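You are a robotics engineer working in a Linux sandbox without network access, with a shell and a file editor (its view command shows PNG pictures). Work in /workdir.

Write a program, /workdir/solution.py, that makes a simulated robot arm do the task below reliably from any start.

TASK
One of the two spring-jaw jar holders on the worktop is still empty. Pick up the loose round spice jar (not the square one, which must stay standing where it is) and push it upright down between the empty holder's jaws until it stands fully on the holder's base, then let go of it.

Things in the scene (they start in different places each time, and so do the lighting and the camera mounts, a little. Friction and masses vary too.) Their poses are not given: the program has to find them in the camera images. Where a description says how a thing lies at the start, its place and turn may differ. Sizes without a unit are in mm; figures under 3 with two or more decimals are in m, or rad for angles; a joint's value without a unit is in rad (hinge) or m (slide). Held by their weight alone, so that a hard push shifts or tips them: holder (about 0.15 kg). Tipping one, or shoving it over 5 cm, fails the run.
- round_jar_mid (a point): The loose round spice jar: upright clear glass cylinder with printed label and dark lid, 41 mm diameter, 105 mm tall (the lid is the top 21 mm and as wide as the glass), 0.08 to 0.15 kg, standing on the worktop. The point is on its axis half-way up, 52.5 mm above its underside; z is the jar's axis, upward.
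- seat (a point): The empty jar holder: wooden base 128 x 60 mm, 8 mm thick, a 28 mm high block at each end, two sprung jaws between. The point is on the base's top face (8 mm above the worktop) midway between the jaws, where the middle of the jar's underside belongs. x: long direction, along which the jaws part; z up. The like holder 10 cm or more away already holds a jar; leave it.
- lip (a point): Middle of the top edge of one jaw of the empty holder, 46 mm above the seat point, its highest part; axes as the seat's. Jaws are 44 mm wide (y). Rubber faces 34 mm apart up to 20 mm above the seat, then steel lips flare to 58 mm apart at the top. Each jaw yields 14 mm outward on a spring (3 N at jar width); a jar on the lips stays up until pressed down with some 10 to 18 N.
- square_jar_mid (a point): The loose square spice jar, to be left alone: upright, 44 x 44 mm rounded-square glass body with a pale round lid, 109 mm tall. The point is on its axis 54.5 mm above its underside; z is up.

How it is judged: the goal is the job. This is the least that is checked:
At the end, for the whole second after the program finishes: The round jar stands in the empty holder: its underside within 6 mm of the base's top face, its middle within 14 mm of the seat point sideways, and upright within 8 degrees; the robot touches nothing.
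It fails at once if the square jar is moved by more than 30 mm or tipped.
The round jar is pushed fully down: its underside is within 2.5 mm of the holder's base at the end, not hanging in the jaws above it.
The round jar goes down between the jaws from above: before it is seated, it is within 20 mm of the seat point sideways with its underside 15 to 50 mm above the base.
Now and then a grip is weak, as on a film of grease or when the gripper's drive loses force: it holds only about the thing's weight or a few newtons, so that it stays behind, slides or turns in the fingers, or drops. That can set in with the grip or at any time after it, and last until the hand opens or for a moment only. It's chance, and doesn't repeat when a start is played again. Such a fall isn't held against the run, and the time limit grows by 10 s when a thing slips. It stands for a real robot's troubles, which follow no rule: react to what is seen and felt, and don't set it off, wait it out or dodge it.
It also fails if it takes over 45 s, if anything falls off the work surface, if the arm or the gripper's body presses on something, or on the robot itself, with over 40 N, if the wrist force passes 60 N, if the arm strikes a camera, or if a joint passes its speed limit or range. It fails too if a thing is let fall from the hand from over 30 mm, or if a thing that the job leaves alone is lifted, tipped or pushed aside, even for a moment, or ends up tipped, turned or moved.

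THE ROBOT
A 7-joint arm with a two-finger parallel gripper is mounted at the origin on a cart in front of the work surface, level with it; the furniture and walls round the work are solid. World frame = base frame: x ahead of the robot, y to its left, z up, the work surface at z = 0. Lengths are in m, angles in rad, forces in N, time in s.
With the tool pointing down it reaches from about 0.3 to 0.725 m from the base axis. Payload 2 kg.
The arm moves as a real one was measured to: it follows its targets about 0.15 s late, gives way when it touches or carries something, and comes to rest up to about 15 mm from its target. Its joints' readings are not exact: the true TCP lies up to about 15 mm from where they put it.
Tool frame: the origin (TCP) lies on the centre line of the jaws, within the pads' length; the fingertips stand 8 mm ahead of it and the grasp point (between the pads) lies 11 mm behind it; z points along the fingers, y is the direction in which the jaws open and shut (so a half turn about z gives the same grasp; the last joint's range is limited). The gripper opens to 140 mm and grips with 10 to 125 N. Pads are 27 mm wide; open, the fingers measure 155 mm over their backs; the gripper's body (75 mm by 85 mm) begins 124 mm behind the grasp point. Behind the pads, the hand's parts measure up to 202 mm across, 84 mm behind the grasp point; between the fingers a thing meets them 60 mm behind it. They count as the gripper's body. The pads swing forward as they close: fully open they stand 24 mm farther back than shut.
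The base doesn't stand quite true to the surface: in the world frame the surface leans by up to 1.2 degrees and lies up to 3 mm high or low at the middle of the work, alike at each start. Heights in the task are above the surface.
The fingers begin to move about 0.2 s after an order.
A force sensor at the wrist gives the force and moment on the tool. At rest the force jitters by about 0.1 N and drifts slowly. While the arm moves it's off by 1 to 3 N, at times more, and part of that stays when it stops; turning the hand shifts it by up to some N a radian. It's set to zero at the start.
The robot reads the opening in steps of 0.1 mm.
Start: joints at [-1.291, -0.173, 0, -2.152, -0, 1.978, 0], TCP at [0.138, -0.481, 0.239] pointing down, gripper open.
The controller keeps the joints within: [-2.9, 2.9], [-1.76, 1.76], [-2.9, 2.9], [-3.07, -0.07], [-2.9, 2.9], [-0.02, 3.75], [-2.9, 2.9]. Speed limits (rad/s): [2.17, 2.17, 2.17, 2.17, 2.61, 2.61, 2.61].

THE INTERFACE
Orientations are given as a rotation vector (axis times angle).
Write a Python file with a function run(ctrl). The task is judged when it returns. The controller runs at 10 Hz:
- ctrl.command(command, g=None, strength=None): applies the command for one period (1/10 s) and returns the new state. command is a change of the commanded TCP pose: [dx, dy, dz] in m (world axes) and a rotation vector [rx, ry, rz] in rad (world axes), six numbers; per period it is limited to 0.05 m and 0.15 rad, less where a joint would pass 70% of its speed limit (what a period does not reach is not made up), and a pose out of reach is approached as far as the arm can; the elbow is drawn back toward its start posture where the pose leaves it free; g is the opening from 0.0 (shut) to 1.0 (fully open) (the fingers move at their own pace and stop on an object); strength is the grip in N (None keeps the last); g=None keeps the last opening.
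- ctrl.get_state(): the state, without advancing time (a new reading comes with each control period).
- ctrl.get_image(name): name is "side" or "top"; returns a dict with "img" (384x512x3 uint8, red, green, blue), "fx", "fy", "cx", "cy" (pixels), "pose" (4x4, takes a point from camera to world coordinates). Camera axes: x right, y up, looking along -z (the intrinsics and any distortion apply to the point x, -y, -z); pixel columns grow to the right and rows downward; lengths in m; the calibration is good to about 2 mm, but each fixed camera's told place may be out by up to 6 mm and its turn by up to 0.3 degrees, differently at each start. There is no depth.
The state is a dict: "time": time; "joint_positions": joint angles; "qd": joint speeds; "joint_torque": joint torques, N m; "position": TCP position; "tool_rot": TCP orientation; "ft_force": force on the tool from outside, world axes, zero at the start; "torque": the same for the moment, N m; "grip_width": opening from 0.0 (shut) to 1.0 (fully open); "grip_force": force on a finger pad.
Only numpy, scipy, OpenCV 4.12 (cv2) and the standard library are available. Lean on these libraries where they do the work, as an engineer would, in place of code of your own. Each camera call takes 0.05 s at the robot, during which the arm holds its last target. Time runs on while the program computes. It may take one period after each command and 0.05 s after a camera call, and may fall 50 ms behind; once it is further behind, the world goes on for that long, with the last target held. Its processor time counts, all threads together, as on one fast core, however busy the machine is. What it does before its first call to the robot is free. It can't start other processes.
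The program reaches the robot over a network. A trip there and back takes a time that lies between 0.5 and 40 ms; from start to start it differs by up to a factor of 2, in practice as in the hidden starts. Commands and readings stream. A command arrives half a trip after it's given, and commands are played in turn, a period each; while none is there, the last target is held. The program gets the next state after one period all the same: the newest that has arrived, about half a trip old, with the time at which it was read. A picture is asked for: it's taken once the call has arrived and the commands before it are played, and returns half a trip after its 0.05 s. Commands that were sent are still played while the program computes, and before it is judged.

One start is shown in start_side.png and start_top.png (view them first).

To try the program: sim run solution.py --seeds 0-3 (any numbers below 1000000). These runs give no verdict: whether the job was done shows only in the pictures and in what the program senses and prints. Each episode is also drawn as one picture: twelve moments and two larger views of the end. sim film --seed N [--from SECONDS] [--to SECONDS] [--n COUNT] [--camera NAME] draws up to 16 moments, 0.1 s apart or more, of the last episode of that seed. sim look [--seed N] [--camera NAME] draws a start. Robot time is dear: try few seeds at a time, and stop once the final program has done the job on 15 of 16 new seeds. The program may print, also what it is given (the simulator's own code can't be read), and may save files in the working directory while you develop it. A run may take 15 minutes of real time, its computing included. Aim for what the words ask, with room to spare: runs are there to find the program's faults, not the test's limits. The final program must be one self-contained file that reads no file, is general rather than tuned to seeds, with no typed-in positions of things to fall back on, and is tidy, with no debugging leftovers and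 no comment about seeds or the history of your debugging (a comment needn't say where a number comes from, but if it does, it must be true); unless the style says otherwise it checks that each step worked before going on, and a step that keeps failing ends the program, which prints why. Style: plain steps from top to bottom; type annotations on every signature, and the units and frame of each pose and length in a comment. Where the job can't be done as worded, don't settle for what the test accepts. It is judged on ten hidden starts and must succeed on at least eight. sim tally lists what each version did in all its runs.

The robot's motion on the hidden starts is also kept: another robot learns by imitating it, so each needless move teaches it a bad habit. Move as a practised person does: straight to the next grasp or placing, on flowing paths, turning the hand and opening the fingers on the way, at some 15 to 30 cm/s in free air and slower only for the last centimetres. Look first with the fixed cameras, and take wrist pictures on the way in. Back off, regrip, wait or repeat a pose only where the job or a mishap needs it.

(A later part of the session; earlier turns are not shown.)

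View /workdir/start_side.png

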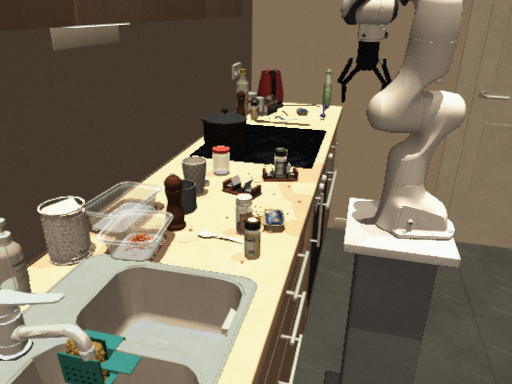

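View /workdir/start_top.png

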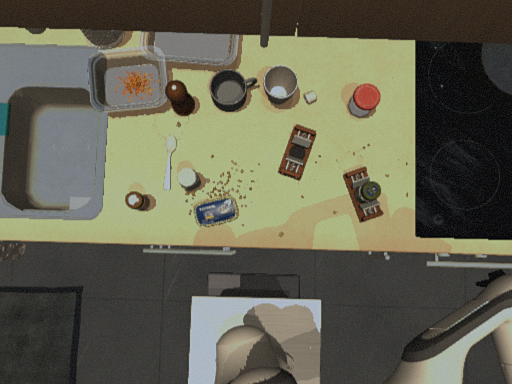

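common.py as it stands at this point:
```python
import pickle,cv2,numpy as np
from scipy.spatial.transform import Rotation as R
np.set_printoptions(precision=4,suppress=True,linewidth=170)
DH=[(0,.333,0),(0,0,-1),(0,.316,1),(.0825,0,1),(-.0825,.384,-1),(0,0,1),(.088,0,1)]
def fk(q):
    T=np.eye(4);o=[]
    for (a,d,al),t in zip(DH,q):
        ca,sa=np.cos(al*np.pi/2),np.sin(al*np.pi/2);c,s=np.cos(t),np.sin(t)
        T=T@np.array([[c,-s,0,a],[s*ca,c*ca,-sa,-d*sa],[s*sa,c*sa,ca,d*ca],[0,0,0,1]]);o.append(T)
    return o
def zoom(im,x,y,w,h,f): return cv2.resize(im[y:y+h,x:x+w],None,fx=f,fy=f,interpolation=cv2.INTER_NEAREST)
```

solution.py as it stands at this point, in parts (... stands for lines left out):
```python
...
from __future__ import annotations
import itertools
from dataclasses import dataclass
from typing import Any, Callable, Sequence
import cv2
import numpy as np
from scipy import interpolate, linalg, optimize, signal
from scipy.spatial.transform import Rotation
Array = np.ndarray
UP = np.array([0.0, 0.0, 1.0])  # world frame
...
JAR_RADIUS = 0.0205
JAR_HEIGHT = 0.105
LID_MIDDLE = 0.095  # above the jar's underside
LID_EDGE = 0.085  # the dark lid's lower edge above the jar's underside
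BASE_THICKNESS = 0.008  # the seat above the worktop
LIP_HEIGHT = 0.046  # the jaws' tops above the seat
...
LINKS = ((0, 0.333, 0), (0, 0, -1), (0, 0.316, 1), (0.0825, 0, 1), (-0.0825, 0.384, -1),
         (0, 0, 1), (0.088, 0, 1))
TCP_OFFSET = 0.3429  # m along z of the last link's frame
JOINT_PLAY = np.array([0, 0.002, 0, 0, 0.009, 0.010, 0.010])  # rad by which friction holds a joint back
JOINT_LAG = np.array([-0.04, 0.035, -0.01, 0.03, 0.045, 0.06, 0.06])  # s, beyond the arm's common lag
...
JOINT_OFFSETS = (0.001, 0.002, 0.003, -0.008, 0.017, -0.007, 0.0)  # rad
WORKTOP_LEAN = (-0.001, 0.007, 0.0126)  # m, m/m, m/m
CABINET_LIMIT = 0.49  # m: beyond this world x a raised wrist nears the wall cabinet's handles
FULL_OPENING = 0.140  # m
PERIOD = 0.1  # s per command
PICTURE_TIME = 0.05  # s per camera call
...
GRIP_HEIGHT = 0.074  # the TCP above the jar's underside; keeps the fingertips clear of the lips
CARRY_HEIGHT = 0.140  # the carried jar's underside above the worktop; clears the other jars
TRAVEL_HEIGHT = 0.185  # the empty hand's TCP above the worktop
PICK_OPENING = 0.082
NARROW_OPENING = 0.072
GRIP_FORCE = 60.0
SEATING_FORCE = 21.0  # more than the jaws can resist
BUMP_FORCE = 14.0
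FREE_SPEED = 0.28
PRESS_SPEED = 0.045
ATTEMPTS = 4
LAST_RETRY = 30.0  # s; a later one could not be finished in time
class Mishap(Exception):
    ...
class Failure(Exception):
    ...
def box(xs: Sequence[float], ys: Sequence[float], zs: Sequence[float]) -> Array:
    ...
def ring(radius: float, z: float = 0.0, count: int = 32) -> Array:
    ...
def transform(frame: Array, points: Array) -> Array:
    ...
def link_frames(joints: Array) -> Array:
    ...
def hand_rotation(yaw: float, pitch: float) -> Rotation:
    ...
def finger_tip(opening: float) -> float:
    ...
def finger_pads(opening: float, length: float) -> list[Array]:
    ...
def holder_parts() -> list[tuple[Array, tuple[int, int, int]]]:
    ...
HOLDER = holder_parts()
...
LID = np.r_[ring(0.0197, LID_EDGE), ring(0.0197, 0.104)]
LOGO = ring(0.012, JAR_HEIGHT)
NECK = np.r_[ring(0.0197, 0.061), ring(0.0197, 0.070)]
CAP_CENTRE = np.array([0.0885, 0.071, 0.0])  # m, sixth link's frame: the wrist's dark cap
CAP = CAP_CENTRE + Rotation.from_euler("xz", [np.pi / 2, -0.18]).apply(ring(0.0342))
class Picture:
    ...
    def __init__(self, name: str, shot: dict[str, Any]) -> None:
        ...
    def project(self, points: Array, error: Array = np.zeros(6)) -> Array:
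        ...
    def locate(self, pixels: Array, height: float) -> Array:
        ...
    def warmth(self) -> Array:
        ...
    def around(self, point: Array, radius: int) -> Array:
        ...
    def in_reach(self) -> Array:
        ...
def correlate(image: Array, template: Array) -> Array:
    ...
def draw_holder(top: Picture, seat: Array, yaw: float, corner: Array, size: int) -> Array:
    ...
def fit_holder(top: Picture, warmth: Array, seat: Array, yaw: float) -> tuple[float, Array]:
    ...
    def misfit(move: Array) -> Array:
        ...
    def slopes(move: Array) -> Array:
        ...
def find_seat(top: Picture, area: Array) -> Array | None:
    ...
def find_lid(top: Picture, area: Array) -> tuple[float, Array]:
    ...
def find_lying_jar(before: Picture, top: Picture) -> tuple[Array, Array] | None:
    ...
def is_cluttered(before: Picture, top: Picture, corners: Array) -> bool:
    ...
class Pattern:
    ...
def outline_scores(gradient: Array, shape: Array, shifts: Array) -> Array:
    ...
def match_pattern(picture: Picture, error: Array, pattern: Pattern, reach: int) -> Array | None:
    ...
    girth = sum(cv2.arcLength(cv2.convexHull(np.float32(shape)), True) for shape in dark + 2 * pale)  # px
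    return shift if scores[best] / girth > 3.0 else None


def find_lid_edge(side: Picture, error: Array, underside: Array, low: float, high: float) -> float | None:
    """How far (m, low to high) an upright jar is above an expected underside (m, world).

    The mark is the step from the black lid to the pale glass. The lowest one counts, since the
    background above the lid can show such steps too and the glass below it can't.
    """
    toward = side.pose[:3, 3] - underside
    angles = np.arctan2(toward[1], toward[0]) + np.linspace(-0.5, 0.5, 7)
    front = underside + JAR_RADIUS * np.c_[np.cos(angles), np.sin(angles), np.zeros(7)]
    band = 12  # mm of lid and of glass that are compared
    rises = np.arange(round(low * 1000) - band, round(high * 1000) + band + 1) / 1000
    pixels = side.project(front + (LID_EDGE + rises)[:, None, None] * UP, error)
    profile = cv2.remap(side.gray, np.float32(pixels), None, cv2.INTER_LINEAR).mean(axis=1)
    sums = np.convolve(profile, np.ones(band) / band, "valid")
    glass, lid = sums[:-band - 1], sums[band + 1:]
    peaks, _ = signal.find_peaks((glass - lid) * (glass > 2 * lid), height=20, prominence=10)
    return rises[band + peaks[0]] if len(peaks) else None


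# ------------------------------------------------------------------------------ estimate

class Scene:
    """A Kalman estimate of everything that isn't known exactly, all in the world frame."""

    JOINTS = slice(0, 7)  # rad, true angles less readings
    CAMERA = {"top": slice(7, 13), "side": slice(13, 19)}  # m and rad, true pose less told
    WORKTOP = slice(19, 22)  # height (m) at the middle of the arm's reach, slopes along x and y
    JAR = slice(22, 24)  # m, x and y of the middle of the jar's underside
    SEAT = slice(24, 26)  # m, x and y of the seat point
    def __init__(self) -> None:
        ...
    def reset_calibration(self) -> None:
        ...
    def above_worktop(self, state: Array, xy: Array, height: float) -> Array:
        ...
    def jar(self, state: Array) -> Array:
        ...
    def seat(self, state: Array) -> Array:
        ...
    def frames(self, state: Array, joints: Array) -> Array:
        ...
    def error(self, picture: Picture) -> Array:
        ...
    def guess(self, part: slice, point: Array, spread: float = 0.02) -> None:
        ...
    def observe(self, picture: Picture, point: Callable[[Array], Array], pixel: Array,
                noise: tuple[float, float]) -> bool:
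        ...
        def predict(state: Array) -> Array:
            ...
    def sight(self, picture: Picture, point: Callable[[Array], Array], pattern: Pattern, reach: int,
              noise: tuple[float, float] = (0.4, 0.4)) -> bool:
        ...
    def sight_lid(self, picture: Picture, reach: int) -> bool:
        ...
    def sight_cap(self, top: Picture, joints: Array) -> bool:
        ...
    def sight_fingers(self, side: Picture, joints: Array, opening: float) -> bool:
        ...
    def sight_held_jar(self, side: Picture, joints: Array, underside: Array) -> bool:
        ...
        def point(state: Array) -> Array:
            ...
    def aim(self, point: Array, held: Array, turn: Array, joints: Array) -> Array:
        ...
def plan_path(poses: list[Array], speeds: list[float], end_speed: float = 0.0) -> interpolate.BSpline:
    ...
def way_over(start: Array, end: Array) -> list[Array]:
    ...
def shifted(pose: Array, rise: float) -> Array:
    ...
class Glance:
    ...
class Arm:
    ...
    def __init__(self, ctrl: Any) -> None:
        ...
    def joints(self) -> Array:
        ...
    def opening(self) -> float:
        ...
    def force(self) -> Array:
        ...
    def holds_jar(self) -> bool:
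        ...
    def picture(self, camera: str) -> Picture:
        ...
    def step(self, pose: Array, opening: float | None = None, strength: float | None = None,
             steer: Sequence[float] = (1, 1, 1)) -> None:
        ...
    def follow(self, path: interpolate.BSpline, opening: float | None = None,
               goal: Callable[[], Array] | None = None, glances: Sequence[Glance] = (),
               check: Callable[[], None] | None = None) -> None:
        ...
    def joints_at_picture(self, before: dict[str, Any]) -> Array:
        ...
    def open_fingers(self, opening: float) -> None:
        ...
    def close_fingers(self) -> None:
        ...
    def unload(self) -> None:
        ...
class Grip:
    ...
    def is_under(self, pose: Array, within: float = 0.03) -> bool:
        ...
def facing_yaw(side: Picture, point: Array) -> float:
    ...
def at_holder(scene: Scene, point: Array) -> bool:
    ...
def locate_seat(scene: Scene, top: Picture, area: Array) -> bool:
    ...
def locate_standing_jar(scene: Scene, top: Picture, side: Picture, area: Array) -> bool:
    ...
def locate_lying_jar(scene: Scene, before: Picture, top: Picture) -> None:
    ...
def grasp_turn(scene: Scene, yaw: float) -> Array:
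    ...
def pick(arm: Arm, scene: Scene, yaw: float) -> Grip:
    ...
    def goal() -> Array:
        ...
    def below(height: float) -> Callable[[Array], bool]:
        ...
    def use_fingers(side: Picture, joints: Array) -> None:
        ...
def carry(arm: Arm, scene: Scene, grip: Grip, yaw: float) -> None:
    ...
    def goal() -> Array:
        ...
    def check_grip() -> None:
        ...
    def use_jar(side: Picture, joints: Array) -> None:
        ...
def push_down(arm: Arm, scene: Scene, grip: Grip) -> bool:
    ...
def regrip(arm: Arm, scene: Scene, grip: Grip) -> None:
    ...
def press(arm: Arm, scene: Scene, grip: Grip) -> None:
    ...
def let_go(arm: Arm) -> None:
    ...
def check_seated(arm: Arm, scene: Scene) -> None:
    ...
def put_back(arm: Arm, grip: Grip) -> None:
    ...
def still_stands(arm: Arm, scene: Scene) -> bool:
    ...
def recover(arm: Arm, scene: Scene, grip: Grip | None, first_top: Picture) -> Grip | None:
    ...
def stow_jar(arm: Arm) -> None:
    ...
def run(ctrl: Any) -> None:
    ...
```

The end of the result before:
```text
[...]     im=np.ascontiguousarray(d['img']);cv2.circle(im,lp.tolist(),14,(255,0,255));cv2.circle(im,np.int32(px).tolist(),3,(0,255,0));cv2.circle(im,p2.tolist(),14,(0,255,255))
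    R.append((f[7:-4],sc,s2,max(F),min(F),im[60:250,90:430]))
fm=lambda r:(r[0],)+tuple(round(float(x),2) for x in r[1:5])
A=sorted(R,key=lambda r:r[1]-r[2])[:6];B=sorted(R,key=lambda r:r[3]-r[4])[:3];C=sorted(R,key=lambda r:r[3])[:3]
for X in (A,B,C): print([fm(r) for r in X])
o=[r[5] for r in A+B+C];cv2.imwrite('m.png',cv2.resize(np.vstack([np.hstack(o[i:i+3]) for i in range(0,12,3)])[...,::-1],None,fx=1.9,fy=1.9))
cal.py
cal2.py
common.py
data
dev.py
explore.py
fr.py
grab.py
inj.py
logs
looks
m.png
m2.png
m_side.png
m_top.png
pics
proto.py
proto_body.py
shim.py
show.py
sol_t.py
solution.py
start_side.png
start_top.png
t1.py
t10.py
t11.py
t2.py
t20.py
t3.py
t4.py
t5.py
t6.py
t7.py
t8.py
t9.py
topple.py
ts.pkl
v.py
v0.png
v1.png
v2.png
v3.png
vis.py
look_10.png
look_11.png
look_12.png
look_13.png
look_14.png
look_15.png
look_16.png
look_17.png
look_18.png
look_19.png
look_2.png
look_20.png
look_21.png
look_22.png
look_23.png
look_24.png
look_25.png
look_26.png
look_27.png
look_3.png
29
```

```bash
cd /workdir && cat > t21.py <<'E'
from common import *
import solution as S,glob
from scipy import signal
def peaks(p,e,u,low,high):
    toward=p.pose[:3,3]-u;a=np.arctan2(toward[1],toward[0])+np.linspace(-.5,.5,7)
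    front=u+S.JAR_RADIUS*np.c_[np.cos(a),np.sin(a),np.zeros(7)];band=12
    r=np.arange(round(low*1000)-band,round(high*1000)+band+1)/1000
    px=p.project(front+(S.LID_EDGE+r)[:,None,None]*S.UP,e)
    pr=cv2.remap(p.gray,np.float32(px),None,1).mean(1);s=np.convolve(pr,np.ones(band)/band,'valid')
    g,l=s[:-band-1],s[band+1:];pk,_=signal.find_peaks(g-l,height=12,prominence=8)
    c=px[len(px)//2,3].astype(int);blk=np.percentile(p.gray[max(c[1]-40,0):c[1]+40,c[0]-40:c[0]+40],1)
    return f'b{blk:.0f} '+' '.join(f'[{r[band+k]*1000:.0f}: {g[k]:.0f}/{l[k]:.0f}={g[k]/l[k]:.2f} {(g[k]-blk)/max(l[k]-blk,1):.1f}]' for k in pk if r[band+k]<0.012)
for f in sorted(glob.glob('logs/*.pkl')):
    L=pickle.load(open(f,'rb'));x=L[0][1].get('x')
    if x is None or len(x)!=26: print(f,'skip');continue
    sc=S.Scene();sc.mean=x
    idx=[i for i,(k,s) in enumerate(L) if k=='side'];print(f)
    p=S.Picture('side',L[idx[0]][1]);print('   start',peaks(p,sc.error(p),sc.jar(x),-.05,.03))
    p=S.Picture('side',L[idx[-1]][1]);print('   end  ',peaks(p,sc.error(p),sc.seat(x),-.03,.03))
    for i in idx:
        if i>3 and i+1<len(L) and L[i-1][0]=='cmd' and L[i+1][0]=='cmd' and .033<L[i-1][1]['grip_width']*.14<.046:
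            a,b=L[i-1][1],L[i+1][1];q=np.array(a['joint_positions'])+(np.array(b['joint_positions'])-a['joint_positions'])*.15
            T=sc.frames(x,q)[6];p=S.Picture('side',L[i][1]);print('   held ',peaks(p,sc.error(p),S.transform(T,np.array([0,0,.074])),-.045,.02))
E
python3 t21.py
```

```text
logs/21369192.pkl skip
logs/21378823.pkl skip
logs/21761877.pkl
   start b9 [-31: 163/129=1.27 1.3] [-1: 145/31=4.65 6.0]
   end   b3 [-3: 156/30=5.22 5.7]
   held  b4 [-35: 158/127=1.24 1.2] [-6: 153/29=5.25 6.0]
   held  b3 [4: 162/32=5.11 5.6]
   held  b3 [3: 149/28=5.36 5.9]
logs/21764533.pkl
   start b23 [-32: 115/101=1.14 1.2] [0: 106/24=4.46 74.6]
   end   b10 [1: 134/29=4.56 6.3]
   held  b13 [-3: 114/22=5.26 11.5]
   held  b9 [-25: 114/99=1.16 1.2] [8: 143/28=5.15 7.1]
   held  b10 [-26: 116/97=1.20 1.2] [6: 134/29=4.59 6.4]
logs/21765979.pkl
   start b22 [-31: 117/83=1.42 1.6] [1: 110/37=2.95 5.9]
   end   b17 [1: 111/34=3.29 5.5]
   held  b17 [-35: 114/77=1.49 1.6] [-3: 117/30=3.86 7.3]
   held  b17 [-24: 114/75=1.53 1.7] [9: 128/29=4.48 9.5]
   held  b17 [-27: 111/76=1.47 1.6] [5: 109/32=3.43 6.3]
logs/21775648.pkl
   start b31 [-35: 152/136=1.12 1.2] [-1: 152/52=2.95 6.0]
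   end   b23 [-6: 166/48=3.47 5.8]
   held  b24 [-6: 149/45=3.34 6.1]
   held  b24 [-29: 141/126=1.12 1.1] [5: 176/45=3.94 7.2]
   held  b23 [3: 160/43=3.69 6.6]
logs/21791171.pkl
   start b19 [-33: 122/78=1.56 1.7] [0: 114/20=5.57 59.5]
   end   b6 [-24: 178/120=1.48 1.5] [-2: 124/23=5.47 7.3]
   held  b9 [-37: 123/80=1.55 1.6] [-4: 120/20=6.01 10.4]
   held  b6 [-28: 121/80=1.51 1.6] [6: 140/23=6.08 7.8]
   held  b7 [-32: 100/84=1.18 1.2] [4: 121/23=5.39 7.4]
logs/21794033.pkl
   start b8 [-33: 132/90=1.47 1.5] [0: 136/23=6.05 8.9]
   end   b4 [-3: 143/26=5.39 6.1]
   held  b5 [-36: 135/89=1.51 1.5] [-4: 143/25=5.74 6.8]
   held  b4 [-27: 131/91=1.44 1.5] [6: 157/26=6.16 7.0]
   held  b4 [4: 144/27=5.27 5.9]
logs/21924708.pkl
   start b21 [-31: 105/88=1.19 1.3] [2: 111/19=5.80 89.6]
   end   b7 
   held  b10 [-35: 104/87=1.20 1.2] [-2: 116/19=6.16 11.5]
logs/21939963.pkl
   start b9 [0: 122/26=4.77 6.8]
   end   b7 
   held  b7 [-5: 136/26=5.28 6.9]
   held  b7 [10: 153/28=5.52 7.0]
logs/21945404.pkl
   start b44 [-32: 117/83=1.41 1.9] [1: 117/45=2.61 62.4]
   end   b20 [-5: 199/135=1.48 1.6]
   held  b30 [-37: 118/84=1.40 1.6] [-4: 120/41=2.92 8.2]
logs/21949380.pkl
   start b52 [-31: 130/92=1.41 1.9] [0: 122/54=2.24 24.5]
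   end   b24 
   held  b33 [-36: 129/89=1.45 1.7] [-5: 128/48=2.70 6.5]
logs/22007700.pkl
   start b47 [-18: 192/122=1.57 1.9] [1: 116/50=2.33 31.4]
   end   b24 [-17: 161/132=1.22 1.3]
   held  b27 [-38: 108/87=1.25 1.4] [-4: 117/43=2.69 5.5]
   held  b22 [-26: 100/83=1.20 1.3] [9: 133/35=3.79 8.4]
logs/22108203.pkl
   start b25 [-33: 156/124=1.26 1.3] [-1: 151/31=4.84 19.9]
   end   b6 [-15: 132/98=1.35 1.4]
   held  b12 [-37: 161/129=1.25 1.3] [-4: 155/27=5.72 9.3]
   held  b6 [-27: 128/107=1.20 1.2] [7: 178/26=6.83 8.5]
   held  b6 [-31: 128/106=1.21 1.2] [4: 147/24=5.99 7.6]
logs/22116299.pkl
   start b47 [-18: 192/122=1.57 1.9] [0: 117/51=2.29 18.0]
   end   b23 
   held  b27 [-38: 108/86=1.25 1.4] [-4: 116/43=2.71 5.8]
   held  b22 [-28: 100/82=1.22 1.3] [7: 134/34=3.92 9.0]
   held  b21 [-37: 102/85=1.20 1.3] [-2: 125/38=3.32 6.3]
logs/22453416.pkl
   start b24 [-1: 133/28=4.84 30.9]
   end   b6 [4: 157/32=4.96 5.9]
   held  b10 [-7: 137/24=5.64 9.1]
   held  b7 [1: 159/28=5.58 7.0]
logs/22506170.pkl
   start b31 [1: 118/39=3.04 10.5]
   end   b17 [0: 129/32=3.98 7.1]
   held  b17 [-39: 112/76=1.47 1.6] [-5: 122/31=3.87 7.4]
   held  b17 [-32: 106/72=1.47 1.6] [2: 135/30=4.48 8.7]
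   held  b17 [-3: 106/72=1.47 1.6]
logs/22584685.pkl
   start b26 [-33: 181/81=2.23 2.8]
   end   b17 [5: 133/37=3.54 5.8]
   held  b18 [-5: 130/33=3.94 7.6]
   held  b17 [-11: 91/30=3.06 5.8]
   held  b17 [-9: 99/29=3.44 6.9]
logs/22829103.pkl
   start b28 [-34: 154/130=1.18 1.2] [10: 214/158=1.35 1.4]
   end   b4 [-24: 130/26=5.05 5.8]
   held  b5 [-39: 132/89=1.48 1.5] [-6: 142/22=6.44 7.9]
logs/22840248.pkl
   start b32 [1: 159/91=1.74 2.1]
   end   b25 
   held  b25 [-9: 145/43=3.37 6.6]
logs/22866102.pkl
   start b12 [-28: 164/147=1.12 1.1] [0: 155/46=3.37 4.2]
   end   b8 
   held  b8 [-9: 139/23=6.13 9.0]
   held  b9 [-1: 149/21=7.14 11.5]
   held  b9 [0: 145/26=5.68 8.0]
   held  b10 [1: 94/25=3.77 5.5]
   held  b8 [1: 154/25=6.18 8.7]
   held  b8 [1: 144/23=6.13 8.9]
   held  b9 [-28: 110/98=1.13 1.1] [1: 95/24=3.92 5.8]
   held  b8 [2: 154/24=6.54 9.2]
   held  b8 [1: 143/24=6.02 8.7]
logs/22922930.pkl
   start b16 
   end   b4 
   held  b5 [-10: 127/22=5.64 7.1]
logs/23426427.pkl
   start b13 [1: 123/24=5.10 9.5]
   end   b8 [3: 145/24=5.95 8.3]
   held  b8 [-8: 137/22=6.20 9.3]
   held  b8 [-2: 156/22=7.00 10.5]
logs/23430360.pkl
   start b22 [-34: 139/94=1.47 1.6] [1: 136/25=5.54 53.3]
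   end   b8 [4: 157/30=5.29 6.8]
   held  b17 [-37: 140/98=1.44 1.5] [-2: 155/30=5.17 10.5]
   held  b8 [-29: 138/92=1.50 1.5] [6: 174/29=5.91 7.7]
logs/23432659.pkl
   start b21 [-31: 123/79=1.56 1.8] [0: 121/22=5.59 97.8]
   end   b9 [1: 141/24=5.84 8.5]
   held  b11 [-39: 127/82=1.55 1.6] [-9: 135/24=5.70 10.0]
   held  b9 [-30: 125/79=1.58 1.6] [1: 157/27=5.74 8.0]
logs/23492136.pkl
   start b31 [-34: 214/156=1.37 1.5] [-6: 230/214=1.08 1.1]
   end   b4 
   held  b6 [-10: 126/20=6.21 8.2]
logs/23563498.pkl
   start b19 [2: 212/141=1.50 1.6]
   end   b6 
logs/23593037.pkl
   start b17 [-32: 95/75=1.27 1.3] [3: 114/32=3.59 6.5]
   end   b7 [5: 119/21=5.80 8.1]
   held  b6 [-30: 128/23=5.57 7.2]
   held  b6 [-35: 119/19=6.17 8.7] [6: 90/38=2.34 2.6]
logs/24081491.pkl
   start b25 [-38: 136/102=1.33 1.4]
   end   b24 [1: 120/70=1.71 2.1]
   held  b21 [-38: 120/83=1.44 1.6] [-4: 119/43=2.76 4.4]
   held  b21 [-33: 114/86=1.34 1.4] [2: 118/51=2.33 3.3]
```

```bash
cd /workdir && python3 - <<'E'
s=open('t21.py').read()
s=s.replace("r=np.arange(round(low*1000)-band,round(high*1000)+band+1)/1000","r=np.arange(round(low*1000)-band,round(high*1000)+20+1)/1000")
s=s.replace("""{g[k]:.0f}/{l[k]:.0f}={g[k]/l[k]:.2f} {(g[k]-blk)/max(l[k]-blk,1):.1f}]'""","""{g[k]/l[k]:.2f} '+' '.join(f'{g[k]/pr[band+k+4:band+k+n].max():.2f}' for n in (14,16,18))+']'""")
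open('t22.py','w').write(s)
E
python3 t22.py
```

```text
logs/21369192.pkl skip
logs/21378823.pkl skip
logs/21761877.pkl
   start b7 [-31: 1.27 1.19 1.14 1.14] [-1: 4.65 4.73 4.73 4.73]
   end   b3 [-3: 5.22 5.06 5.06 5.06]
   held  b4 [-35: 1.24 1.18 1.15 1.10] [-6: 5.25 5.07 5.07 5.07]
   held  b3 [4: 5.11 4.46 4.46 4.46]
   held  b3 [3: 5.36 5.49 5.49 5.45]
logs/21764533.pkl
   start b23 [-32: 1.14 1.12 1.09 1.07] [0: 4.46 4.58 4.58 4.58]
   end   b10 [1: 4.56 4.38 4.38 3.76]
   held  b13 [-3: 5.26 5.56 5.56 5.28]
   held  b9 [-25: 1.16 1.12 1.07 0.97] [8: 5.15 5.04 5.04 5.04]
   held  b10 [-26: 1.20 1.16 1.11 1.04] [6: 4.59 4.40 4.40 4.40]
logs/21765979.pkl
   start b22 [-31: 1.42 1.37 1.30 1.24] [1: 2.95 2.90 2.90 2.90]
   end   b17 [1: 3.29 3.27 3.27 3.27]
   held  b17 [-35: 1.49 1.41 1.30 1.20] [-3: 3.86 3.86 3.86 3.86]
   held  b17 [-24: 1.53 1.43 1.29 1.15] [9: 4.48 4.60 4.60 4.60]
   held  b17 [-27: 1.47 1.41 1.29 1.19] [5: 3.43 3.44 3.44 3.44]
logs/21775648.pkl
   start b31 [-35: 1.12 1.07 1.02 0.99] [-1: 2.95 2.94 2.94 2.94]
   end   b23 [-6: 3.47 3.21 3.21 3.21]
   held  b24 [-6: 3.34 3.39 3.39 3.39]
   held  b23 [-29: 1.12 1.11 1.06 1.01] [5: 3.94 3.99 3.99 3.99]
   held  b23 [3: 3.69 3.45 3.45 3.45]
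logs/21791171.pkl
   start b19 [-33: 1.56 1.47 1.38 1.28] [0: 5.57 5.86 5.86 5.86]
   end   b6 [-24: 1.48 1.30 1.28 1.28] [-2: 5.47 5.33 5.33 5.33]
   held  b9 [-37: 1.55 1.35 1.26 1.15] [-4: 6.01 6.42 6.42 6.42]
   held  b6 [-28: 1.51 1.39 1.28 1.16] [6: 6.08 6.45 6.45 6.45]
   held  b7 [-32: 1.18 1.18 1.18 1.15] [4: 5.39 5.14 5.14 5.14]
logs/21794033.pkl
   start b7 [-33: 1.47 1.35 1.25 1.13] [0: 6.05 6.13 6.13 5.74]
   end   b4 [-3: 5.39 5.58 5.58 5.58]
   held  b5 [-36: 1.51 1.38 1.22 1.12] [-4: 5.74 5.47 5.47 5.47]
   held  b4 [-27: 1.44 1.34 1.15 1.01] [6: 6.16 6.20 6.20 6.20]
   held  b4 [4: 5.27 4.94 4.94 4.94]
logs/21924708.pkl
   start b21 [-31: 1.19 1.16 1.14 1.10] [2: 5.80 6.40 6.34 4.58]
   end   b7 
   held  b10 [-35: 1.20 1.15 1.12 1.08] [-2: 6.16 6.70 6.70 6.70]
logs/21939963.pkl
   start b9 [0: 4.77 4.59 4.59 4.59]
   end   b7 
   held  b7 [-5: 5.28 5.01 5.01 4.29]
   held  b7 [10: 5.52 5.32 5.32 5.32]
logs/21945404.pkl
   start b44 [-32: 1.41 1.29 1.21 1.14] [1: 2.61 2.70 2.70 2.64]
   end   b20 [-5: 1.48 1.43 1.43 1.43]
   held  b30 [-37: 1.40 1.30 1.18 1.09] [-4: 2.92 2.96 2.96 2.96]
logs/21949380.pkl
   start b51 [-31: 1.41 1.25 1.20 1.15] [0: 2.24 2.28 2.28 2.28]
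   end   b23 
   held  b33 [-36: 1.45 1.29 1.22 1.17] [-5: 2.70 2.74 2.74 2.74]
logs/22007700.pkl
   start b47 [-18: 1.57 1.48 1.48 1.48] [1: 2.33 2.35 2.35 2.28]
   end   b24 [-17: 1.22 0.95 0.86 0.83]
   held  b27 [-38: 1.25 1.22 1.19 1.15] [-4: 2.69 2.73 2.73 2.73]
   held  b22 [-26: 1.20 1.19 1.12 1.03] [9: 3.79 3.63 3.63 3.63]
logs/22108203.pkl
   start b23 [-33: 1.26 1.25 1.24 1.12] [-1: 4.84 4.72 4.72 4.72]
   end   b6 [-15: 1.35 1.28 1.28 1.25]
   held  b11 [-37: 1.25 1.19 1.11 1.03] [-4: 5.72 6.24 6.24 5.78]
   held  b6 [-27: 1.20 1.11 1.04 0.95] [7: 6.83 6.30 6.30 6.30]
   held  b6 [-31: 1.21 1.11 1.05 1.00] [4: 5.99 5.90 5.90 5.90]
logs/22116299.pkl
   start b47 [-18: 1.57 1.49 1.49 1.49] [0: 2.29 2.31 2.31 2.31]
   end   b23 
   held  b27 [-38: 1.25 1.20 1.17 1.14] [-4: 2.71 2.74 2.74 2.74]
   held  b22 [-28: 1.22 1.17 1.12 1.01] [7: 3.92 3.99 3.99 3.99]
   held  b21 [-37: 1.20 1.16 1.12 1.07] [-2: 3.32 3.28 3.28 3.28]
logs/22453416.pkl
   start b23 [-1: 4.84 4.81 4.81 4.81]
   end   b6 [4: 4.96 4.75 4.75 3.92]
   held  b10 [-7: 5.64 6.19 6.19 5.67]
   held  b7 [1: 5.58 5.21 5.21 5.21]
logs/22506170.pkl
   start b28 [1: 3.04 3.04 3.04 2.95]
   end   b17 [0: 3.98 4.04 4.04 3.41]
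   held  b17 [-39: 1.47 1.29 1.20 1.16] [-5: 3.87 3.93 3.93 3.93]
   held  b17 [-32: 1.47 1.32 1.20 1.09] [2: 4.48 4.22 4.22 4.22]
   held  b17 [-3: 1.47 1.39 1.26 1.14]
logs/22584685.pkl
   start b25 [-33: 2.23 2.17 2.17 2.17]
   end   b17 [5: 3.54 3.28 3.28 2.92]
   held  b18 [-5: 3.94 4.00 4.00 4.00]
   held  b17 [-11: 3.06 2.83 2.83 2.39]
   held  b17 [-9: 3.44 3.48 3.24 2.21]
logs/22829103.pkl
   start b28 [-34: 1.18 1.14 1.14 1.14] [10: 1.35 1.33 1.33 1.33]
   end   b4 [-24: 5.05 4.42 4.42 4.42]
   held  b5 [-39: 1.48 1.36 1.23 1.11] [-6: 6.44 6.63 6.63 6.63]
logs/22840248.pkl
   start b31 [1: 1.74 1.73 1.73 1.73]
   end   b25 
   held  b25 [-9: 3.37 3.32 3.32 3.07]
logs/22866102.pkl
   start b12 [-28: 1.12 1.08 1.05 1.02] [0: 3.37 3.09 3.09 3.09]
   end   b8 
   held  b8 [-9: 6.13 6.42 6.42 6.42]
   held  b9 [-1: 7.14 7.04 7.04 5.66]
   held  b9 [0: 5.68 5.92 5.92 5.92]
   held  b10 [1: 3.77 3.15 3.15 3.15]
   held  b8 [1: 6.18 5.90 5.90 5.90]
   held  b8 [1: 6.13 6.42 6.42 6.10]
   held  b9 [-28: 1.13 1.06 1.02 1.02] [1: 3.92 3.45 3.45 3.45]
   held  b8 [2: 6.54 6.71 6.71 5.74]
   held  b8 [1: 6.02 6.13 6.13 6.09]
logs/22922930.pkl
   start b16 
   end   b4 
   held  b5 [-10: 5.64 5.30 5.30 5.30]
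logs/23426427.pkl
   start b12 [1: 5.10 5.18 5.18 4.71]
   end   b8 [3: 5.95 6.27 5.91 3.80]
   held  b8 [-8: 6.20 6.77 6.77 5.06]
   held  b8 [-2: 7.00 7.02 7.02 5.37]
logs/23430360.pkl
   start b22 [-34: 1.47 1.40 1.38 1.32] [1: 5.54 6.08 6.08 5.25]
   end   b8 [4: 5.29 4.80 4.80 4.34]
   held  b17 [-37: 1.44 1.40 1.34 1.22] [-2: 5.17 5.62 5.62 5.62]
   held  b8 [-29: 1.50 1.31 1.15 1.02] [6: 5.91 5.55 5.55 5.55]
logs/23432659.pkl
   start b20 [-31: 1.56 1.23 1.17 1.12] [0: 5.59 6.05 6.05 5.39]
   end   b9 [1: 5.84 5.75 5.75 3.86]
   held  b11 [-39: 1.55 1.22 1.15 1.09] [-9: 5.70 6.10 6.10 6.10]
   held  b9 [-30: 1.58 1.20 1.03 0.92] [1: 5.74 5.44 5.44 5.44]
logs/23492136.pkl
   start b31 [-34: 1.37 1.05 0.95 0.92] [-6: 1.08 1.07 1.07 1.07]
   end   b4 
   held  b6 [-10: 6.21 6.57 6.57 5.02]
logs/23563498.pkl
   start b19 [2: 1.50 1.42 1.42 1.42]
   end   b6 
logs/23593037.pkl
   start b17 [-32: 1.27 1.13 1.06 0.99] [3: 3.59 3.39 3.39 2.68]
   end   b7 [5: 5.80 5.36 4.52 2.63]
   held  b6 [-30: 5.57 4.66 4.66 4.66]
   held  b6 [-35: 6.17 6.40 6.40 6.40] [6: 2.34 1.96 1.96 1.96]
logs/24081491.pkl
   start b24 [-38: 1.33 1.27 1.27 1.27]
   end   b24 [1: 1.71 1.68 1.68 1.68]
   held  b21 [-38: 1.44 1.37 1.31 1.22] [-4: 2.76 2.74 2.74 2.74]
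   held  b21 [-33: 1.34 1.31 1.25 1.19] [2: 2.33 2.32 2.32 2.32]
```

```bash
cd /workdir && cp solution.py sol_old.py && python3 - <<'E'
s=open('solution.py').read()
old=s[s.index("    peaks, _ = signal.find_peaks((glass - lid)"):s.index("# ------------------------------------------------------------------------------ estimate")]
new='''    for peak in signal.find_peaks(glass - lid, height=20)[0]:
        edge = band + peak
        if glass[peak] > 1.5 * profile[edge + 4:edge + 18].max():  # the label's stripes are narrower
            return rises[edge]
    return None


'''
s=s.replace(old,new).replace("The mark is the step from the black lid to the pale glass.","The mark is the step from the dark lid to the pale glass.")
open('solution.py','w').write(s)
E
cat > t23.py <<'E'
from common import *
import solution as S,sol_old as O,glob
n=0
def cmp(tag,p,e,u,lo,hi):
    global n;n+=1
    a,b=O.find_lid_edge(p,e,u,lo,hi),S.find_lid_edge(p,e,u,lo,hi)
    if a!=b: print(f,tag,a,b)
for f in sorted(glob.glob('logs/*.pkl')):
    L=pickle.load(open(f,'rb'));x=L[0][1].get('x')
    if x is None or len(x)!=26: continue
    sc=S.Scene();sc.mean=x
    idx=[i for i,(k,s) in enumerate(L) if k=='side']
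    p=S.Picture('side',L[idx[0]][1]);cmp('start',p,sc.error(p),sc.jar(x),-.005,.005);cmp('emptyholder',p,sc.error(p),sc.seat(x),-.015,.055)
    p=S.Picture('side',L[idx[-1]][1]);cmp('end',p,sc.error(p),sc.seat(x),-.015,.055);cmp('gone',p,sc.error(p),sc.jar(x),-.005,.005)
    for i in idx:
        if i>3 and i+1<len(L) and L[i-1][0]=='cmd' and L[i+1][0]=='cmd' and .033<L[i-1][1]['grip_width']*.14<.046:
            a,b=L[i-1][1],L[i+1][1];q=np.array(a['joint_positions'])+(np.array(b['joint_positions'])-a['joint_positions'])*.33
            T=sc.frames(x,q)[6];p=S.Picture('side',L[i][1]);cmp('held',p,sc.error(p),S.transform(T,np.array([0,0,.074])),-.04,.01)
print(n)
E
python3 t23.py; sed -n '/^def find_lid_edge/,/^# ---/p' solution.py
python3 - <<'E'
import cv2,numpy as np
ims=[]
for s in range(210,216):
    im=cv2.imread(f'pics/film_51_{s}.png')
    c=cv2.resize(im[790:1020,780:1020],None,fx=2.2,fy=2.2,interpolation=cv2.INTER_CUBIC)
    cv2.putText(c,str(s),(5,25),0,0.8,(0,255,255),2);ims.append(c)
cv2.imwrite('m.png',np.vstack([np.hstack(ims[:3]),np.hstack(ims[3:])]))
E
```

View /workdir/m.png

```text
logs/21761877.pkl held None 0.008
logs/21775648.pkl held None 0.009
logs/21794033.pkl held None 0.009
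logs/22108203.pkl emptyholder 0.05 0.029
logs/22108203.pkl end 0.05 0.029
logs/22840248.pkl start None 0.001
logs/22840248.pkl gone None 0.001
logs/22922930.pkl gone None 0.004
logs/23426427.pkl gone None -0.003
logs/23593037.pkl start None 0.003
logs/24081491.pkl end 0.038 0.001
170
def find_lid_edge(side: Picture, error: Array, underside: Array, low: float, high: float) -> float | None:
    """How far (m, low to high) an upright jar is above an expected underside (m, world).

    The mark is the step from the dark lid to the pale glass. The lowest one counts, since the
    background above the lid can show such steps too and the glass below it can't.
    """
    toward = side.pose[:3, 3] - underside
    angles = np.arctan2(toward[1], toward[0]) + np.linspace(-0.5, 0.5, 7)
    front = underside + JAR_RADIUS * np.c_[np.cos(angles), np.sin(angles), np.zeros(7)]
    band = 12  # mm of lid and of glass that are compared
    rises = np.arange(round(low * 1000) - band, round(high * 1000) + band + 1) / 1000
    pixels = side.project(front + (LID_EDGE + rises)[:, None, None] * UP, error)
    profile = cv2.remap(side.gray, np.float32(pixels), None, cv2.INTER_LINEAR).mean(axis=1)
    sums = np.convolve(profile, np.ones(band) / band, "valid")
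    glass, lid = sums[:-band - 1], sums[band + 1:]
    for peak in signal.find_peaks(glass - lid, height=20)[0]:
        edge = band + peak
        if glass[peak] > 1.5 * profile[edge + 4:edge + 18].max():  # the label's stripes are narrower
            return rises[edge]
    return None


# ------------------------------------------------------------------------------ estimate
```

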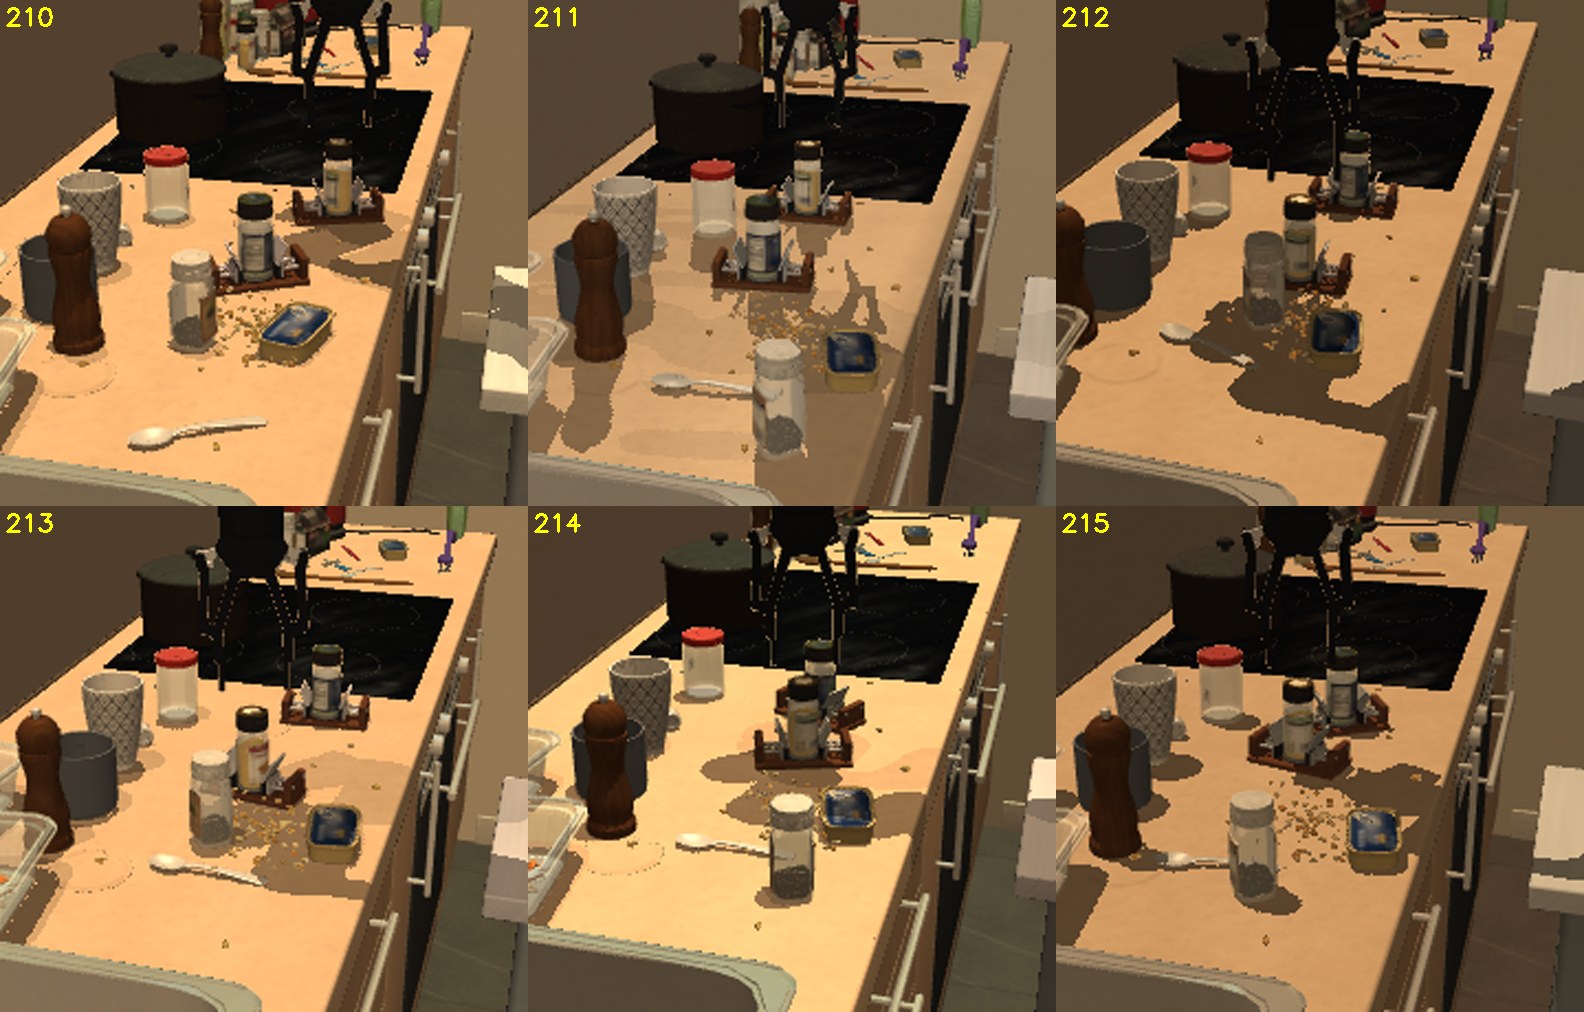

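```bash
cd /workdir && sim run solution.py --seeds 215 && sim run solution.py --seeds 300-304
```

```text
seed 215: ran (10.44 s, 0.17 s of it while the program computed)
  peaks (forces smoothed over 0.04 s; joint_speed as a share of its limit): {'wrist_N': 25.14, 'joint_speed': 0.3}
  printed:
    The jar stands in the holder; its lid is seen +1 mm from the seated height.
seed 215 drawn, picture: /workdir/pics/film_53_215.png
1 run
seed 300: ran (11.92 s, 0.15 s of it while the program computed)
  peaks (forces smoothed over 0.04 s; joint_speed as a share of its limit): {'wrist_N': 25.7, 'joint_speed': 0.3}
  printed:
    The jar stands in the holder; its lid is seen +1 mm from the seated height.
seed 301: ran (15.15 s, 0.14 s of it while the program computed)
  peaks (forces smoothed over 0.04 s; joint_speed as a share of its limit): {'wrist_N': 28.59, 'joint_speed': 0.28}
  printed:
    At 5.4 s the grip went weak on lifting.
    The jar stands in the holder; its lid is seen +3 mm from the seated height.
seed 302: ran (13.15 s, 0.18 s of it while the program computed)
  peaks (forces smoothed over 0.04 s; joint_speed as a share of its limit): {'wrist_N': 26.82, 'joint_speed': 0.31}
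  printed:
    The jar stands in the holder; its lid is seen +3 mm from the seated height.
seed 303: ran (11.69 s, 0.13 s of it while the program computed)
  peaks (forces smoothed over 0.04 s; joint_speed as a share of its limit): {'wrist_N': 28.45, 'joint_speed': 0.29}
  printed:
    The jar stands in the holder; its lid is seen +1 mm from the seated height.
seed 304: ran (11.58 s, 0.12 s of it while the program computed)
  peaks (forces smoothed over 0.04 s; joint_speed as a share of its limit): {'wrist_N': 27.59, 'joint_speed': 0.3}
  printed:
    The jar stands in the holder; its lid is seen +4 mm from the seated height.
seed 300 drawn, picture: /workdir/pics/film_58_300.png
seed 301 drawn, picture: /workdir/pics/film_58_301.png
seed 302 drawn, picture: /workdir/pics/film_58_302.png
seed 303 drawn, picture: /workdir/pics/film_58_303.png
seed 304 drawn, picture: /workdir/pics/film_58_304.png
5 run
```

```bash
cd /workdir && sim run solution.py --seeds 305-310
```

```text
seed 305: ran (12.27 s, 0.11 s of it while the program computed)
  peaks (forces smoothed over 0.04 s; joint_speed as a share of its limit): {'wrist_N': 23.88, 'joint_speed': 0.29}
  printed:
    The jar stands in the holder; its lid is seen +2 mm from the seated height.
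seed 306: ran (13.25 s, 0.19 s of it while the program computed)
  peaks (forces smoothed over 0.04 s; joint_speed as a share of its limit): {'wrist_N': 28.6, 'joint_speed': 0.31}
  printed:
    The jar stands in the holder; its lid is seen +3 mm from the seated height.
seed 307: ran (12.94 s, 0.12 s of it while the program computed)
  peaks (forces smoothed over 0.04 s; joint_speed as a share of its limit): {'wrist_N': 25.0, 'joint_speed': 0.29}
  printed:
    At 4.6 s the grip went weak on lifting.
    The jar stands in the holder; its lid is seen +3 mm from the seated height.
seed 308: ran (12.03 s, 0.17 s of it while the program computed)
  peaks (forces smoothed over 0.04 s; joint_speed as a share of its limit): {'wrist_N': 28.84, 'joint_speed': 0.3}
  printed:
    The jar stands in the holder; its lid is seen +4 mm from the seated height.
seed 309: ran (11.57 s, 0.1 s of it while the program computed)
  peaks (forces smoothed over 0.04 s; joint_speed as a share of its limit): {'wrist_N': 25.85, 'joint_speed': 0.3}
  printed:
    The jar stands in the holder; its lid is seen +0 mm from the seated height.
seed 310: ran (10.74 s, 0.08 s of it while the program computed)
  peaks (forces smoothed over 0.04 s; joint_speed as a share of its limit): {'wrist_N': 25.82, 'joint_speed': 0.3}
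  printed:
    The jar stands in the holder; its lid is seen +2 mm from the seated height.
seed 305 drawn, picture: /workdir/pics/film_64_305.png
seed 306 drawn, picture: /workdir/pics/film_64_306.png
seed 307 drawn, picture: /workdir/pics/film_64_307.png
seed 308 drawn, picture: /workdir/pics/film_64_308.png
seed 309 drawn, picture: /workdir/pics/film_64_309.png
seed 310 drawn, picture: /workdir/pics/film_64_310.png
6 run
```

```bash
cd /workdir && sim run solution.py --seeds 311-315; sim tally | tail -4; python3 - <<'E'
import cv2,numpy as np,glob
ims=[]
for s in range(300,316):
    im=cv2.imread(glob.glob(f'pics/film_*_{s}.png')[0])
    c=cv2.resize(im[820:1010,800:990],None,fx=2.1,fy=2.1,interpolation=cv2.INTER_CUBIC)
    cv2.putText(c,str(s),(5,25),0,0.8,(0,255,255),2);ims.append(c)
cv2.imwrite('m.png',np.vstack([np.hstack(ims[i:i+4]) for i in range(0,16,4)]))
E
```

View /workdir/m.png

```text
seed 311: ran (11.35 s, 0.18 s of it while the program computed)
  peaks (forces smoothed over 0.04 s; joint_speed as a share of its limit): {'wrist_N': 26.55, 'joint_speed': 0.28}
  printed:
    The jar stands in the holder; its lid is seen +2 mm from the seated height.
seed 312: ran (11.34 s, 0.17 s of it while the program computed)
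  peaks (forces smoothed over 0.04 s; joint_speed as a share of its limit): {'wrist_N': 25.82, 'joint_speed': 0.3}
  printed:
    The jar stands in the holder; its lid is seen +3 mm from the seated height.
seed 313: ran (11.15 s, 0.19 s of it while the program computed)
  peaks (forces smoothed over 0.04 s; joint_speed as a share of its limit): {'wrist_N': 25.98, 'joint_speed': 0.29}
  printed:
    The jar stands in the holder; its lid is seen +2 mm from the seated height.
seed 314: ran (12.33 s, 0.17 s of it while the program computed)
  peaks (forces smoothed over 0.04 s; joint_speed as a share of its limit): {'wrist_N': 25.76, 'joint_speed': 0.29}
  printed:
    The jar stands in the holder; its lid is seen +2 mm from the seated height.
seed 315: ran (11.02 s, 0.16 s of it while the program computed)
  peaks (forces smoothed over 0.04 s; joint_speed as a share of its limit): {'wrist_N': 25.13, 'joint_speed': 0.3}
  printed:
    The jar stands in the holder; its lid is seen +2 mm from the seated height.
seed 311 drawn, picture: /workdir/pics/film_69_311.png
seed 312 drawn, picture: /workdir/pics/film_69_312.png
seed 313 drawn, picture: /workdir/pics/film_69_313.png
seed 314 drawn, picture: /workdir/pics/film_69_314.png
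seed 315 drawn, picture: /workdir/pics/film_69_315.png
5 run
version 14, dev.py: 2 runs, on seeds 101,113; peak wrist force 26 N, highest fall 23 mm, largest shift of a thing to be left alone 41 mm
version 15, solution.py: 16 runs, on seeds 200-215; peak wrist force 30 N, highest fall 0 mm, largest shift of a thing to be left alone 0 mm
version 16, dev.py: 1 runs, on seeds 215; peak wrist force 26 N, highest fall 0 mm, largest shift of a thing to be left alone 0 mm
version 17, solution.py as it stands: 17 runs, on seeds 215,300-315; peak wrist force 29 N, highest fall 0 mm, largest shift of a thing to be left alone 0 mm
```

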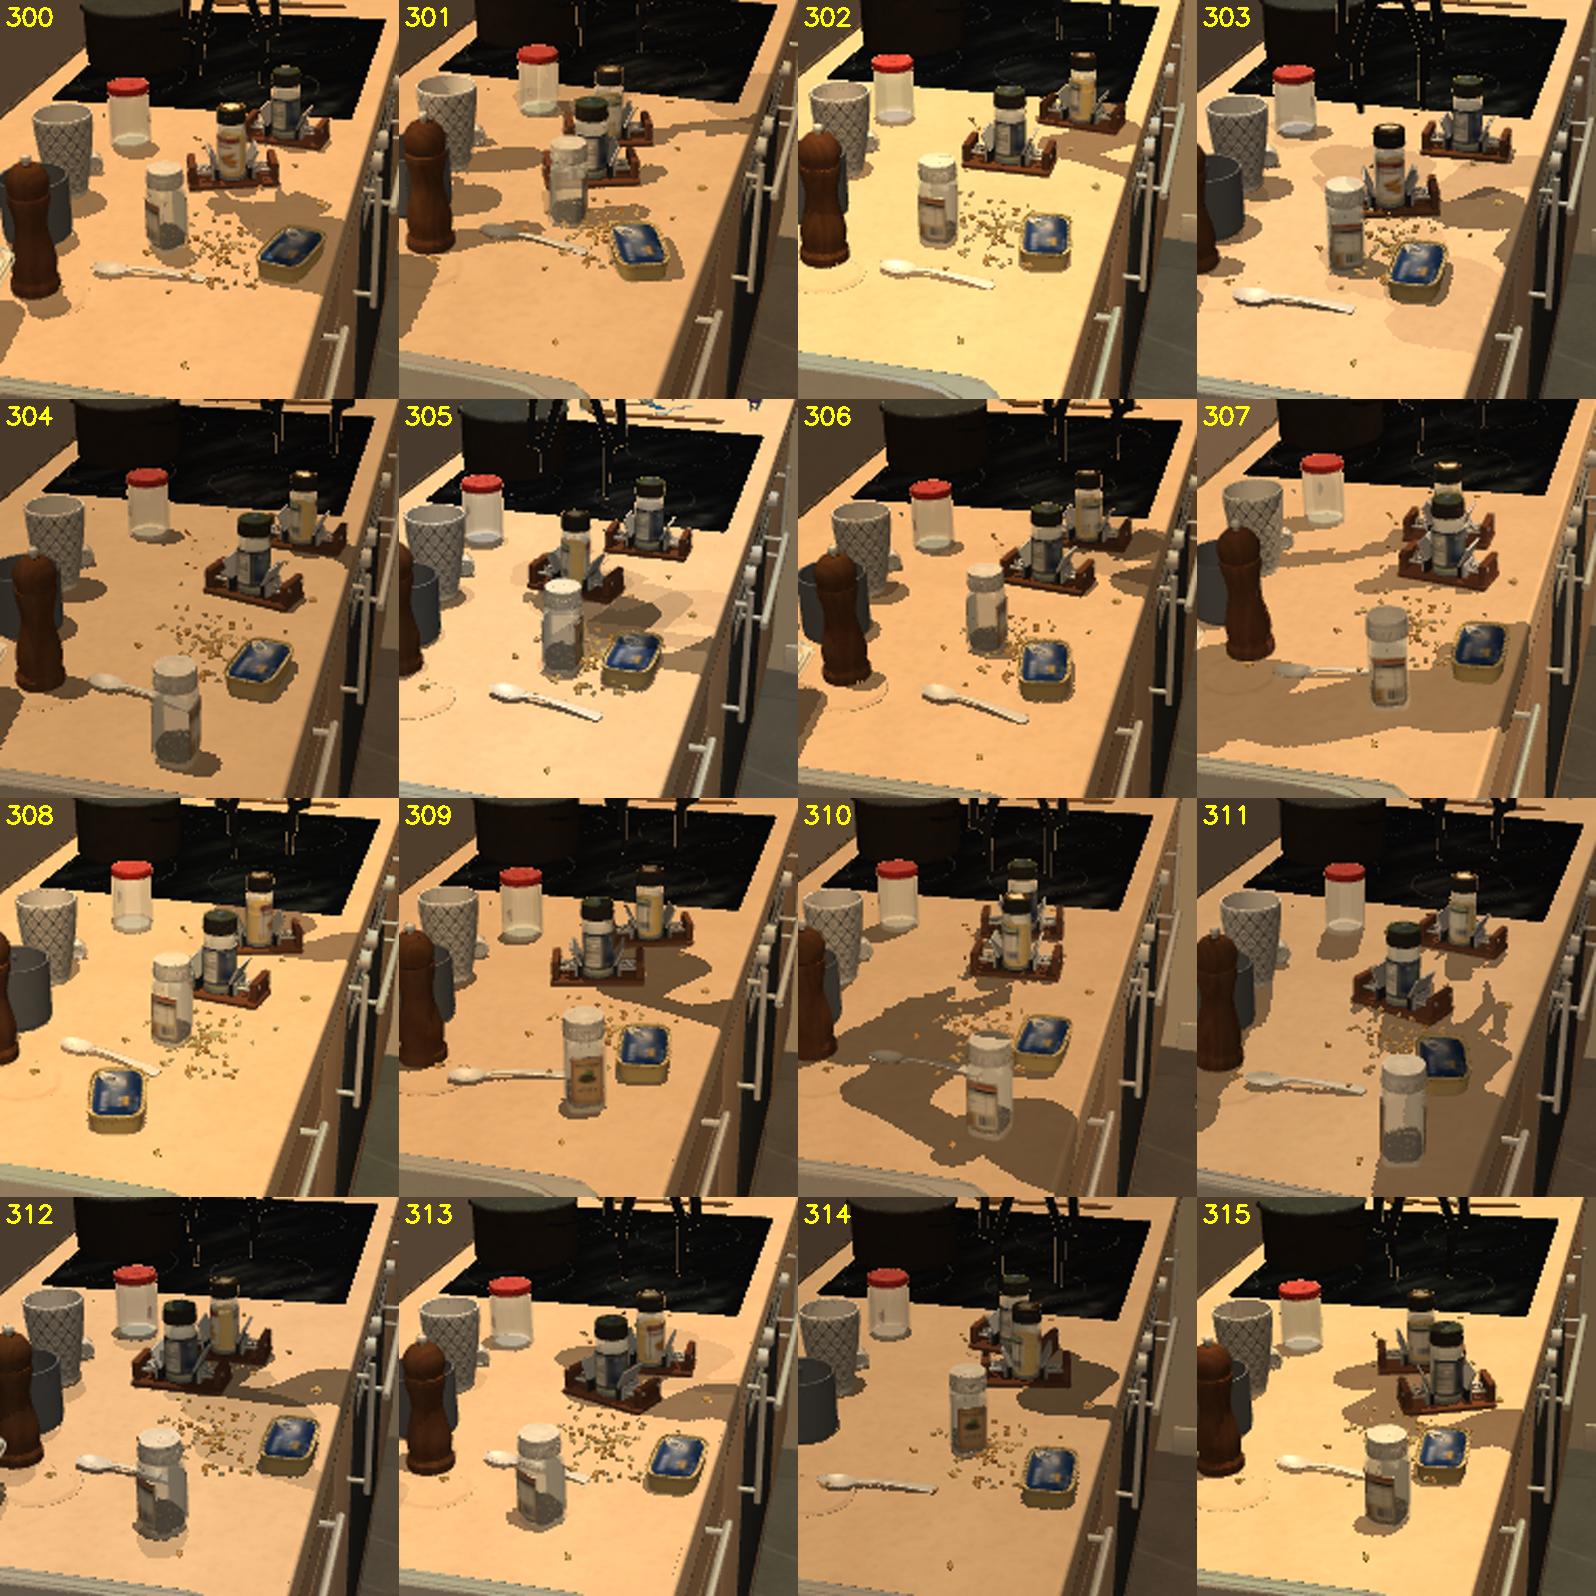

